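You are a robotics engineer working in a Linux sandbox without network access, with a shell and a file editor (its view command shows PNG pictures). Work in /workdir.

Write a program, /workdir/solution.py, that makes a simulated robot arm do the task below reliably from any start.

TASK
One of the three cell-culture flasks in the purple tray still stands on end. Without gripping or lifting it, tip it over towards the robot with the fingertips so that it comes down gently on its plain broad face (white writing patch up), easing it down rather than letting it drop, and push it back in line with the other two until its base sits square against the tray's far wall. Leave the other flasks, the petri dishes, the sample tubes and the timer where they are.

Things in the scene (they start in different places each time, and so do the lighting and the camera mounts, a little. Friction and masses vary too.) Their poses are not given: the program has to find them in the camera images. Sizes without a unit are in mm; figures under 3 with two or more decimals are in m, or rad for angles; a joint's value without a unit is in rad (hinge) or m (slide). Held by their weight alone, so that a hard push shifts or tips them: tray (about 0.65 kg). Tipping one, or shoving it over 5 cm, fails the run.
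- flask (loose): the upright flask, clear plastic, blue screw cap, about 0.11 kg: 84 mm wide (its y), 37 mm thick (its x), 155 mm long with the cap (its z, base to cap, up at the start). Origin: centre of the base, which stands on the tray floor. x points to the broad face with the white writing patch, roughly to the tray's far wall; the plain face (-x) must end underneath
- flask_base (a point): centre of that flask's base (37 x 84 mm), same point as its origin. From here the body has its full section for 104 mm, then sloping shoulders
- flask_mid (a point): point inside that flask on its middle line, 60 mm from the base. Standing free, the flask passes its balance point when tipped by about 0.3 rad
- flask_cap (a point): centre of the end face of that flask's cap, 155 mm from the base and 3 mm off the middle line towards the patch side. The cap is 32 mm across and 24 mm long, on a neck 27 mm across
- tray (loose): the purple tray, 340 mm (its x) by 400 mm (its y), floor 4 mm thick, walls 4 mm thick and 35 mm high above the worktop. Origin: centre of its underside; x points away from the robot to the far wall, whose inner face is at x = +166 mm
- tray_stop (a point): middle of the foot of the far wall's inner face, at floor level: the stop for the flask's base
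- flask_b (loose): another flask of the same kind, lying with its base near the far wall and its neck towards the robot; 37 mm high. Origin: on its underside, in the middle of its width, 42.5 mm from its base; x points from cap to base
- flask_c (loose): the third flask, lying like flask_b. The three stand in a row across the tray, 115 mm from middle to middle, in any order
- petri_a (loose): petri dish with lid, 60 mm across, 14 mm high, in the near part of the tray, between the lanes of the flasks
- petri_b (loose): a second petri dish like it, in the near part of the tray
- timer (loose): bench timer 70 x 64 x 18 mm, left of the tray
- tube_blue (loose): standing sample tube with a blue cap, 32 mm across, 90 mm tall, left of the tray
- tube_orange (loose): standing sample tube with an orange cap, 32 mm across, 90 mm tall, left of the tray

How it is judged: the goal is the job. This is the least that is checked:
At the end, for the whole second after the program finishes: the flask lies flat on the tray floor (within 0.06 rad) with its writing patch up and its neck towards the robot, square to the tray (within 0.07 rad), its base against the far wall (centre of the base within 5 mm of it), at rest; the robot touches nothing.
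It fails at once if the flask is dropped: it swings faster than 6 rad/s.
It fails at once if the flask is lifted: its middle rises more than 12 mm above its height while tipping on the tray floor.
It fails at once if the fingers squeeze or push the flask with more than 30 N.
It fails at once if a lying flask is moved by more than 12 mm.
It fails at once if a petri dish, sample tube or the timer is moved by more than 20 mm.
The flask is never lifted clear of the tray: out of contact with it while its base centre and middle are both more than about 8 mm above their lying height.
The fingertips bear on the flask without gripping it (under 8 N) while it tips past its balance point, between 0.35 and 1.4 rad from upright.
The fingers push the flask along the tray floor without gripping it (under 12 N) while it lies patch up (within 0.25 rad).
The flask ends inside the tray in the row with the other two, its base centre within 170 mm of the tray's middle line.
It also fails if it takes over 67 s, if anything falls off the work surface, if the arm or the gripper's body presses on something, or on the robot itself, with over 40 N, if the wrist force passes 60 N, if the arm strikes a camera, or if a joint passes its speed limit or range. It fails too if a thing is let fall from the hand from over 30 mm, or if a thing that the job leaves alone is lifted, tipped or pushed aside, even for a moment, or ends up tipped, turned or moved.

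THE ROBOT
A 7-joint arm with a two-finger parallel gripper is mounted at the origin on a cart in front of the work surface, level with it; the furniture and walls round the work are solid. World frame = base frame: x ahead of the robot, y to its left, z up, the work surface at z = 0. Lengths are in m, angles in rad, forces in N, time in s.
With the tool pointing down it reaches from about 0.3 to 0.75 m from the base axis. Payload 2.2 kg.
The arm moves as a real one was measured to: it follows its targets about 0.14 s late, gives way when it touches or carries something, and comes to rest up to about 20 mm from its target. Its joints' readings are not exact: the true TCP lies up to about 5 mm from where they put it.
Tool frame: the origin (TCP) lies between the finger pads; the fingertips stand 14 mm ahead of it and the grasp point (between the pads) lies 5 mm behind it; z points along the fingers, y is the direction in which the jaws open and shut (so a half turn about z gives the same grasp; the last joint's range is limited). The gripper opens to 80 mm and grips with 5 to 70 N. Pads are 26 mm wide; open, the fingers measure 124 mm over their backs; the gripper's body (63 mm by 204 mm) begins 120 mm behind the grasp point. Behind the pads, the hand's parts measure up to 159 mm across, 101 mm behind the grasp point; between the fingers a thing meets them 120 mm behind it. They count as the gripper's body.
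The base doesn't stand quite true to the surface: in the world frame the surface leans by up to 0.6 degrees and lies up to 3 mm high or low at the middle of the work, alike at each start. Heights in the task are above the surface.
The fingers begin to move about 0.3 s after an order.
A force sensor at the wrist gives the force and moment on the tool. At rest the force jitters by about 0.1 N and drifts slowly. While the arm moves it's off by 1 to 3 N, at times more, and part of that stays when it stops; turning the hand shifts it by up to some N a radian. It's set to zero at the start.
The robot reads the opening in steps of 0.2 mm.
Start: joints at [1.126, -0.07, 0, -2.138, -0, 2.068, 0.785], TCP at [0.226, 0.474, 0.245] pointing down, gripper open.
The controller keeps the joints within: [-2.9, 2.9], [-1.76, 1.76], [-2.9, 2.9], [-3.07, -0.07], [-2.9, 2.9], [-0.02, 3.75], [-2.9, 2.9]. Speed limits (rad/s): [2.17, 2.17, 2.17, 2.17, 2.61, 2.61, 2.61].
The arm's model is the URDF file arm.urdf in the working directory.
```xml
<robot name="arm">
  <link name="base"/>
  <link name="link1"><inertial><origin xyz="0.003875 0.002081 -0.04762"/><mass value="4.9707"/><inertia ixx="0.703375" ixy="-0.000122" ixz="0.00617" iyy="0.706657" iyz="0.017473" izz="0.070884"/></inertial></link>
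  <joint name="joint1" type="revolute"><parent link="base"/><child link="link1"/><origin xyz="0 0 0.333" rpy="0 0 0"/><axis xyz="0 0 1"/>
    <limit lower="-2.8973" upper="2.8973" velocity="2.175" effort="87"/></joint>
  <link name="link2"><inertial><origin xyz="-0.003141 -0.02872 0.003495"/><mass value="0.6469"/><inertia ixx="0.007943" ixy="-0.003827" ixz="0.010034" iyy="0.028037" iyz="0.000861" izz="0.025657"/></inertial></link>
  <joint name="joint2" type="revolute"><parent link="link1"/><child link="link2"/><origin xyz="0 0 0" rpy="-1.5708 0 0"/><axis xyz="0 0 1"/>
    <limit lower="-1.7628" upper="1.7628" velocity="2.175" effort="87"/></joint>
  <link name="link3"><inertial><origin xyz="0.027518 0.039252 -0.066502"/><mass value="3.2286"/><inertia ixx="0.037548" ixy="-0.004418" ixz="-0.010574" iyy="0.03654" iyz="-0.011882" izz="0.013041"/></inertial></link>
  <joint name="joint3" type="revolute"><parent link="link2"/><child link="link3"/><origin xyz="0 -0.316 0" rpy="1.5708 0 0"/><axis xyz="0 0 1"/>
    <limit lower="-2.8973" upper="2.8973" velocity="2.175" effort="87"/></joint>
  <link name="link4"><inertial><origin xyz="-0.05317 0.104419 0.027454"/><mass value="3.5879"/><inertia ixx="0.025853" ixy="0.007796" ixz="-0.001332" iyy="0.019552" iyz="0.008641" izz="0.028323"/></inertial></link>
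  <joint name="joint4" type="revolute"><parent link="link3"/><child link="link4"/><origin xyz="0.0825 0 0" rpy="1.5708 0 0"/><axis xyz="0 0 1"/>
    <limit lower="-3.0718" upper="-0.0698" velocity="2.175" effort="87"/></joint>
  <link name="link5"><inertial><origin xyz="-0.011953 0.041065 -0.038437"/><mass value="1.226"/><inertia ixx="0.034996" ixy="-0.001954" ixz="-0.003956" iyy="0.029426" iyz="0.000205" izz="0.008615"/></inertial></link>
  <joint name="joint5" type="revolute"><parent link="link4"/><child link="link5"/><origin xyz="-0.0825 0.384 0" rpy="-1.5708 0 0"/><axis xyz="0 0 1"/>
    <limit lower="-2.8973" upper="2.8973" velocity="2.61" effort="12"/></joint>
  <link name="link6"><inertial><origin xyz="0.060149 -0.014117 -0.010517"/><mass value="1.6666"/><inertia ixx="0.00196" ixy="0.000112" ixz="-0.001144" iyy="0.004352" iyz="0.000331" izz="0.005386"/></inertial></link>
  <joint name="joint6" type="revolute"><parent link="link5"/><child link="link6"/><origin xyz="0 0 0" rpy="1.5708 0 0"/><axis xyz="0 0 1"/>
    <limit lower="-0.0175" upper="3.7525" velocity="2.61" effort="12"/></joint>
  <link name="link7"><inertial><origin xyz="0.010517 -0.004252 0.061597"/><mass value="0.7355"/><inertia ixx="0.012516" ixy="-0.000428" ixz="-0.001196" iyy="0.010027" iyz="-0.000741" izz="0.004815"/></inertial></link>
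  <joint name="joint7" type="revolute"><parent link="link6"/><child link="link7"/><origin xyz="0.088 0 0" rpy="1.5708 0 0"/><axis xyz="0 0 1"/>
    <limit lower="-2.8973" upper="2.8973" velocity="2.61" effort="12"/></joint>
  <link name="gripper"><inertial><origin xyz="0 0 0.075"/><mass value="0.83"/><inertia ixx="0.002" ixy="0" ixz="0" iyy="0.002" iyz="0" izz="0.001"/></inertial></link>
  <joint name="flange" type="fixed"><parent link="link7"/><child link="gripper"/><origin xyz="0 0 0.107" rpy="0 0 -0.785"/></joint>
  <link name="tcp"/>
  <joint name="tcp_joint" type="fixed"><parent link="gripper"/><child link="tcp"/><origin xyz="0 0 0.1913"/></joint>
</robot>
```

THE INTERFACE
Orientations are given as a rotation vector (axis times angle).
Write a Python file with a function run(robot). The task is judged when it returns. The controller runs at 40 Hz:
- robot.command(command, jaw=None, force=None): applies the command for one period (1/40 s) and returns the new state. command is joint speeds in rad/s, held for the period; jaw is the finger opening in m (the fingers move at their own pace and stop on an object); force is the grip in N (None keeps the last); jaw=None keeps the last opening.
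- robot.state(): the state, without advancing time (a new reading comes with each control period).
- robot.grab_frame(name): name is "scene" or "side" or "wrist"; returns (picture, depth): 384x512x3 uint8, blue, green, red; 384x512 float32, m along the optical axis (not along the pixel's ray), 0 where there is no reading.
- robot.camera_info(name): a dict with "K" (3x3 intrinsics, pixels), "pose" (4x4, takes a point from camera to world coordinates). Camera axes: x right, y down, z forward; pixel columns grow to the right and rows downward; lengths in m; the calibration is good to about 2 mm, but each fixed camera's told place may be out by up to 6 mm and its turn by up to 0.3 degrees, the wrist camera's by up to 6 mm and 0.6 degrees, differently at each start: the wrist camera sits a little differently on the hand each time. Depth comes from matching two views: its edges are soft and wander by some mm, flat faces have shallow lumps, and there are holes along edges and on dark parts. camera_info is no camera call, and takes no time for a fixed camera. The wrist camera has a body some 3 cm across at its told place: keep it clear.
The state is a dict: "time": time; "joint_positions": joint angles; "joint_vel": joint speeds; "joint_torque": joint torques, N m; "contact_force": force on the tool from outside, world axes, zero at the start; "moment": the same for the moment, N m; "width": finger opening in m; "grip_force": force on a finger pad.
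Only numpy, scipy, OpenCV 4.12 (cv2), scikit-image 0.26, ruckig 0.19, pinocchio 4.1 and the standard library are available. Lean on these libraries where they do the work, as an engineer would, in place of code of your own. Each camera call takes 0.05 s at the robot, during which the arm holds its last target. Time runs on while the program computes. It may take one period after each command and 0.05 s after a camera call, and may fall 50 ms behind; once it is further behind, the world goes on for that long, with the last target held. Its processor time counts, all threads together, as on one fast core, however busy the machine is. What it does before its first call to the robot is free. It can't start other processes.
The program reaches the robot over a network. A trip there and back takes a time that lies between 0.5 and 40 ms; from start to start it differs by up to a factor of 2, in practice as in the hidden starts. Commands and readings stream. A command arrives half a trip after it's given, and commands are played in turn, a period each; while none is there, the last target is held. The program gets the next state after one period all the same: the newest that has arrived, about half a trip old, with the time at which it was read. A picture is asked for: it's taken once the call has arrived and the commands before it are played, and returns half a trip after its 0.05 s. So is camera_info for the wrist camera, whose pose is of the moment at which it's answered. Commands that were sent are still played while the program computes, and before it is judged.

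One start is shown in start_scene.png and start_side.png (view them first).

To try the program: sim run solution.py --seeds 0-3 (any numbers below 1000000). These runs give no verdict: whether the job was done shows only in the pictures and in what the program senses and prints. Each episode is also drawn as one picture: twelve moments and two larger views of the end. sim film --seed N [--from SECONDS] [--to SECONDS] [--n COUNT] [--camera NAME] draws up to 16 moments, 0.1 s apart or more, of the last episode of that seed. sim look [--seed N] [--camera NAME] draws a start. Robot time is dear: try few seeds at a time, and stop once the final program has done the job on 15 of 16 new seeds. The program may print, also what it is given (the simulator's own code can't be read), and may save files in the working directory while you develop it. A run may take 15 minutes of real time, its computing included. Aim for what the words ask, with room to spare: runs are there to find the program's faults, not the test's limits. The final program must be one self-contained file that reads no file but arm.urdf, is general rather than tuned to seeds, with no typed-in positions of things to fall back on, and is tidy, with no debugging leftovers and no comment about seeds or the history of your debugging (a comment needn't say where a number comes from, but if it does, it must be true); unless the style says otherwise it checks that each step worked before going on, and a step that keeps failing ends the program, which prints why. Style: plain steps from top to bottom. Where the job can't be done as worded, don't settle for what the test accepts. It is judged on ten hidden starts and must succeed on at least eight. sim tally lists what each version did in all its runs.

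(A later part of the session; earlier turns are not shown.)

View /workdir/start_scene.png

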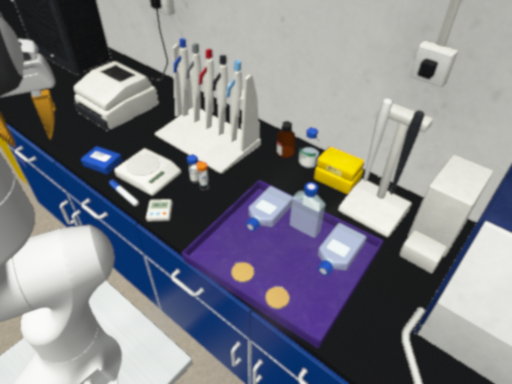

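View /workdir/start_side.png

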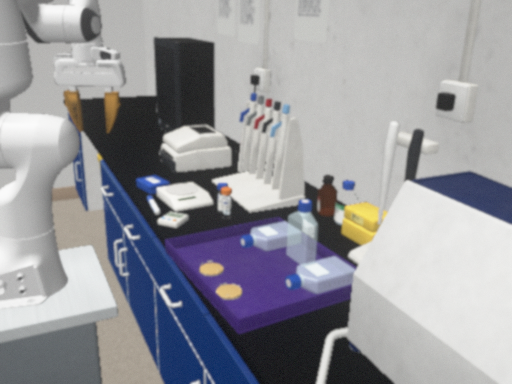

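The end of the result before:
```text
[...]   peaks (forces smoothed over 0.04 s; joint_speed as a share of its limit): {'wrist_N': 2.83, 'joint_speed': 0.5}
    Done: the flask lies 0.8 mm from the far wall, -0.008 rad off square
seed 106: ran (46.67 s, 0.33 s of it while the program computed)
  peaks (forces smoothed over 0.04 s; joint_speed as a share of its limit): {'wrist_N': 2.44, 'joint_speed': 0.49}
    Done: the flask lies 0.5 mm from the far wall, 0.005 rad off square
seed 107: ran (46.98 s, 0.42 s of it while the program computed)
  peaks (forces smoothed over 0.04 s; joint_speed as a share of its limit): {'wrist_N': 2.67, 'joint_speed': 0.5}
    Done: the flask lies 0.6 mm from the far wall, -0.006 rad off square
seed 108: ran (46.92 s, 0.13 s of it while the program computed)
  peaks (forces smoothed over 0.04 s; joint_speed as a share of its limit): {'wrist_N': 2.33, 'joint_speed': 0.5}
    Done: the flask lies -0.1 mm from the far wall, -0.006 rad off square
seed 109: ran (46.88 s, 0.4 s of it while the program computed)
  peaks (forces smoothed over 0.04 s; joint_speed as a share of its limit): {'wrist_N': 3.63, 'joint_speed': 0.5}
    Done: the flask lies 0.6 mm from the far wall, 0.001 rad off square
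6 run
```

```bash
cd /workdir; sim run solution.py --seeds 110-115 | grep -v -e drawn -e printed
python3 - <<'E'
import cv2,glob,numpy as np
A=[];B=[]
for s in range(100,116):
    im=cv2.imread(glob.glob('pics/film_*_%d.png'%s)[0]);a=im[:225,:300];b=im[450:675,900:]
    d=cv2.absdiff(a,b).max(2)>14;o=(b*.8).astype(np.uint8);o[d]=(o[d]*.4+[0,0,150]).astype(np.uint8)
    A.append(cv2.resize(o[70:205,70:235],None,fx=3,fy=3,interpolation=0));B.append(cv2.resize(im[675:,:600],(480,360)))
    for I in (A[-1],B[-1]):cv2.putText(I,str(s),(5,35),0,.8,(0,255,255),2)
for n,I in(('v',A),('w',B)):cv2.imwrite('dev/%s.png'%n,np.vstack([np.hstack(I[i:i+4]) for i in range(0,16,4)]))
E
sim tally
```

View /workdir/dev/v.png

View /workdir/dev/w.png

```text
seed 110: ran (48.3 s, 1.42 s of it while the program computed)
  peaks (forces smoothed over 0.04 s; joint_speed as a share of its limit): {'wrist_N': 2.55, 'joint_speed': 0.5}
    Done: the flask lies 0.3 mm from the far wall, 0.001 rad off square
seed 111: ran (48.54 s, 1.61 s of it while the program computed)
  peaks (forces smoothed over 0.04 s; joint_speed as a share of its limit): {'wrist_N': 2.83, 'joint_speed': 0.51}
    Done: the flask lies 0.2 mm from the far wall, -0.017 rad off square
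seed 112: ran (47.74 s, 0.98 s of it while the program computed)
  peaks (forces smoothed over 0.04 s; joint_speed as a share of its limit): {'wrist_N': 2.55, 'joint_speed': 0.5}
    Done: the flask lies 0.7 mm from the far wall, -0.004 rad off square
seed 113: ran (48.4 s, 1.54 s of it while the program computed)
  peaks (forces smoothed over 0.04 s; joint_speed as a share of its limit): {'wrist_N': 4.05, 'joint_speed': 0.51}
    Done: the flask lies 0.6 mm from the far wall, -0.004 rad off square
seed 114: ran (46.66 s, 0.4 s of it while the program computed)
  peaks (forces smoothed over 0.04 s; joint_speed as a share of its limit): {'wrist_N': 2.79, 'joint_speed': 0.49}
    Done: the flask lies 0.5 mm from the far wall, -0.001 rad off square
seed 115: ran (46.88 s, 0.3 s of it while the program computed)
  peaks (forces smoothed over 0.04 s; joint_speed as a share of its limit): {'wrist_N': 3.51, 'joint_speed': 0.51}
    Done: the flask lies 0.6 mm from the far wall, 0.001 rad off square
6 run
version 1, dev/probe0.py: 1 runs, on seeds 0; peak wrist force 0 N, highest fall 0 mm, largest shift of a thing to be left alone 0 mm
version 2, dev/probe1.py: 12 runs, on seeds 0-11; peak wrist force 0 N, highest fall 0 mm, largest shift of a thing to be left alone 0 mm
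version 3, dev/probe2.py: 1 runs, on seeds 0; peak wrist force 1 N, highest fall 0 mm, largest shift of a thing to be left alone 0 mm
version 4, dev/probe3.py: 12 runs, on seeds 0-11; peak wrist force 2 N, highest fall 0 mm, largest shift of a thing to be left alone 0 mm
version 5, dev/rec.py: 1 runs, on seeds 0; peak wrist force 1 N, highest fall 0 mm, largest shift of a thing to be left alone 0 mm
version 6, dev/rec.py: 2 runs, on seeds 1,3; peak wrist force 7 N, highest fall 0 mm, largest shift of a thing to be left alone 1 mm
version 7, dev/rec_inj.py: 2 runs, on seeds 1,4; peak wrist force 4 N, highest fall 0 mm, largest shift of a thing to be left alone 0 mm
version 8, dev/rec.py: 4 runs, on seeds 5,7,9-10; peak wrist force 3 N, highest fall 0 mm, largest shift of a thing to be left alone 0 mm
version 9, dev/rec.py: 2 runs, on seeds 8,11; peak wrist force 3 N, highest fall 0 mm, largest shift of a thing to be left alone 0 mm
version 10, dev/rec.py: 3 runs, on seeds 2-3,8; peak wrist force 4 N, highest fall 0 mm, largest shift of a thing to be left alone 0 mm
version 11, solution.py as it stands: 16 runs, on seeds 100-115; peak wrist force 4 N, highest fall 0 mm, largest shift of a thing to be left alone 0 mm
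```

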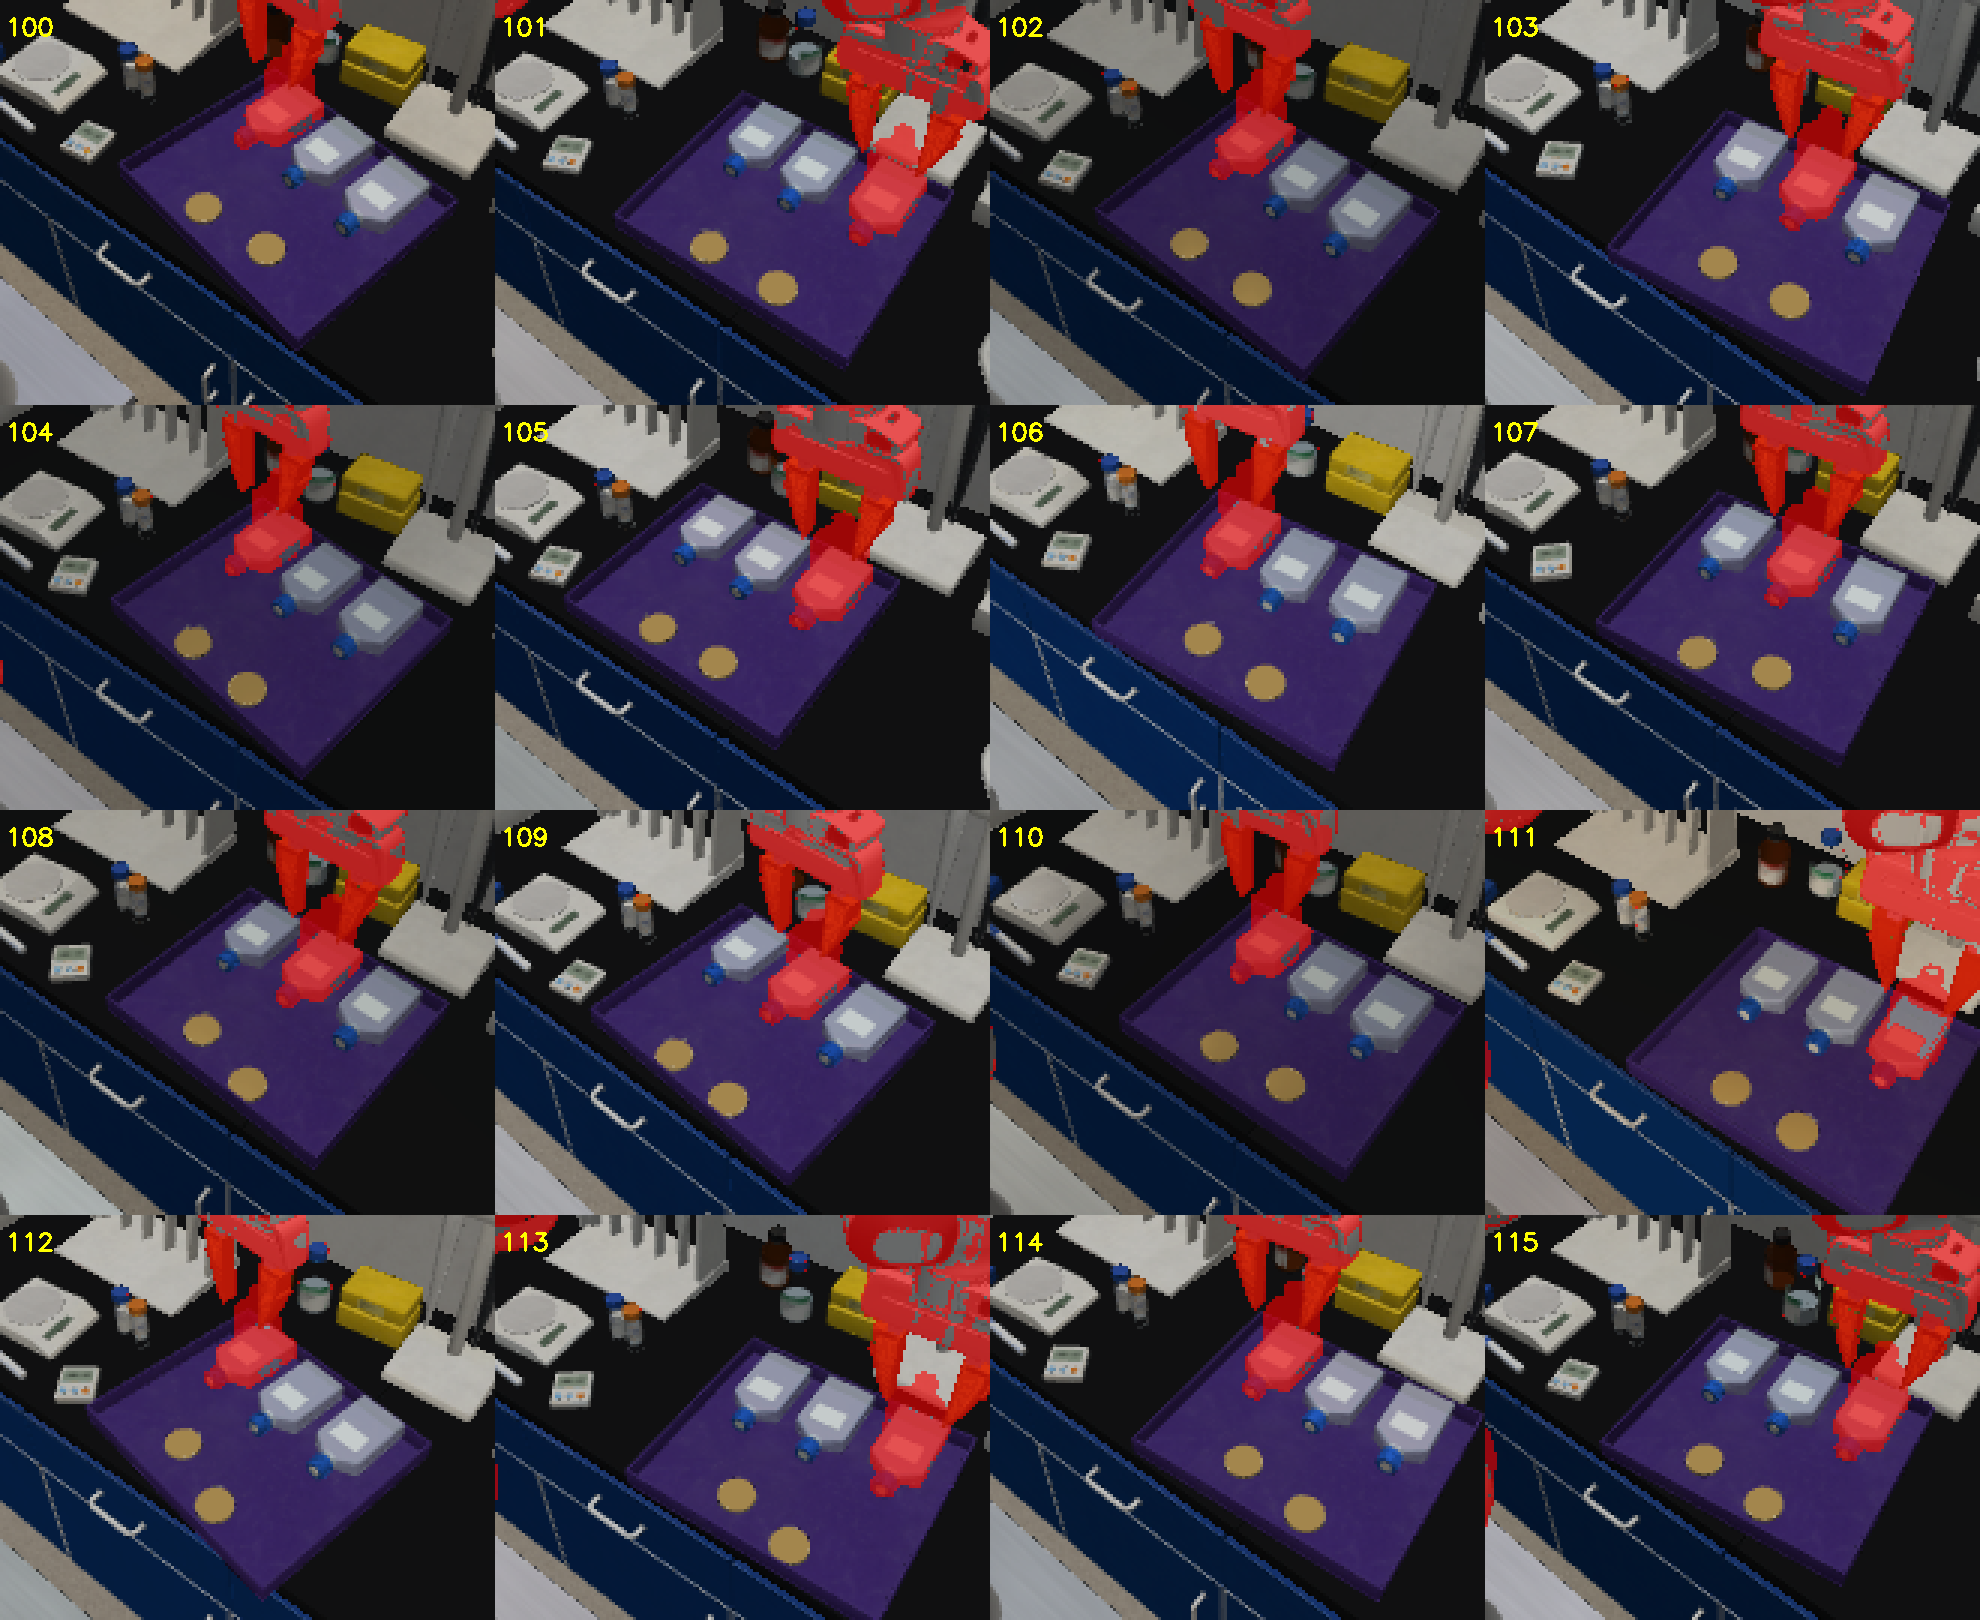

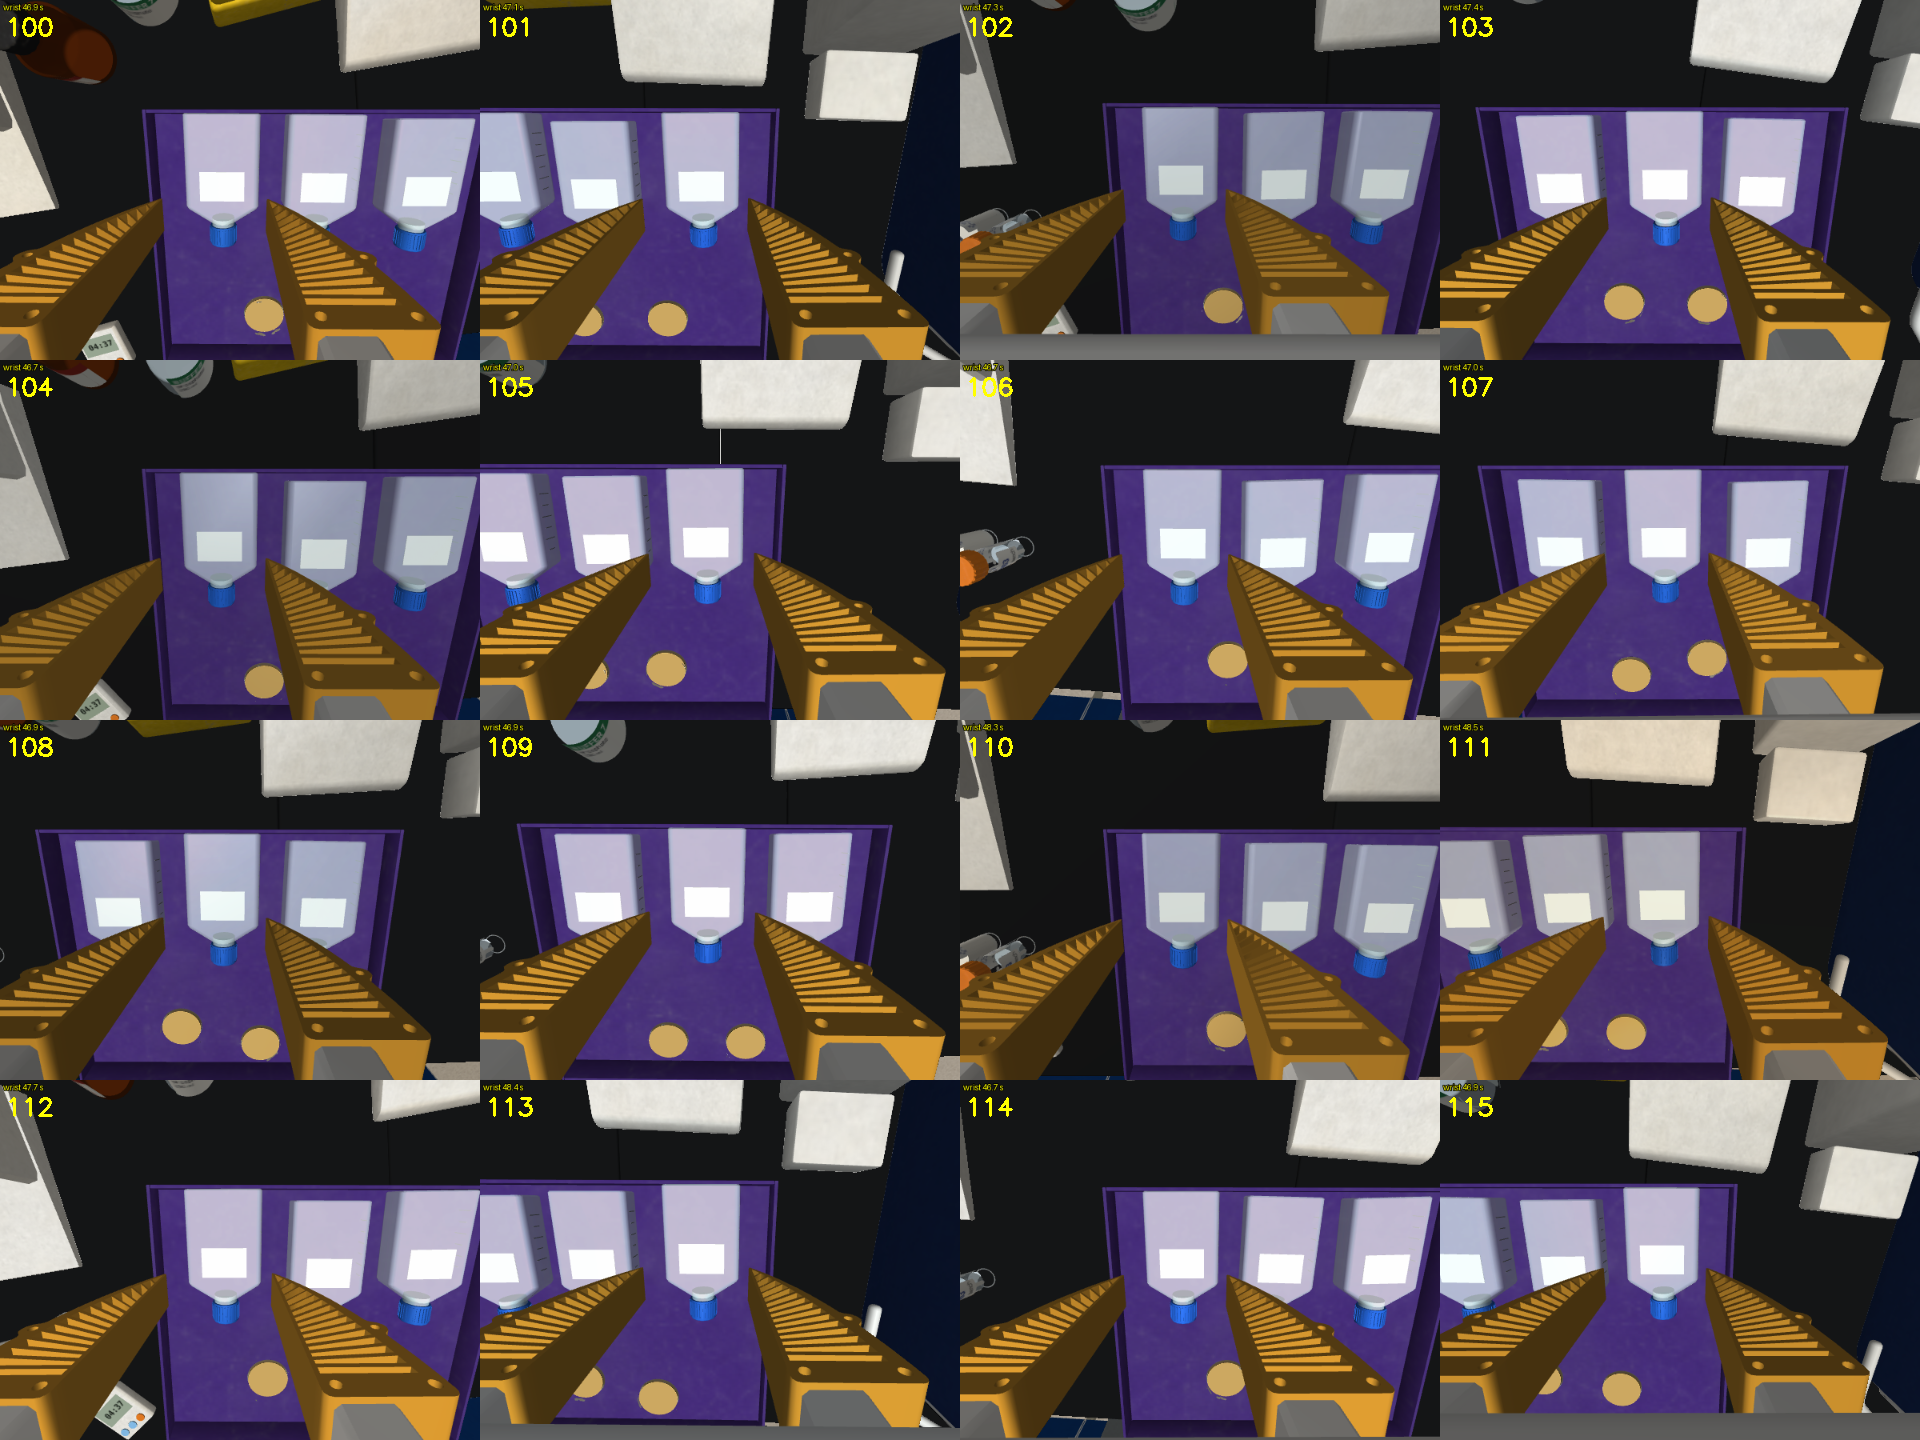

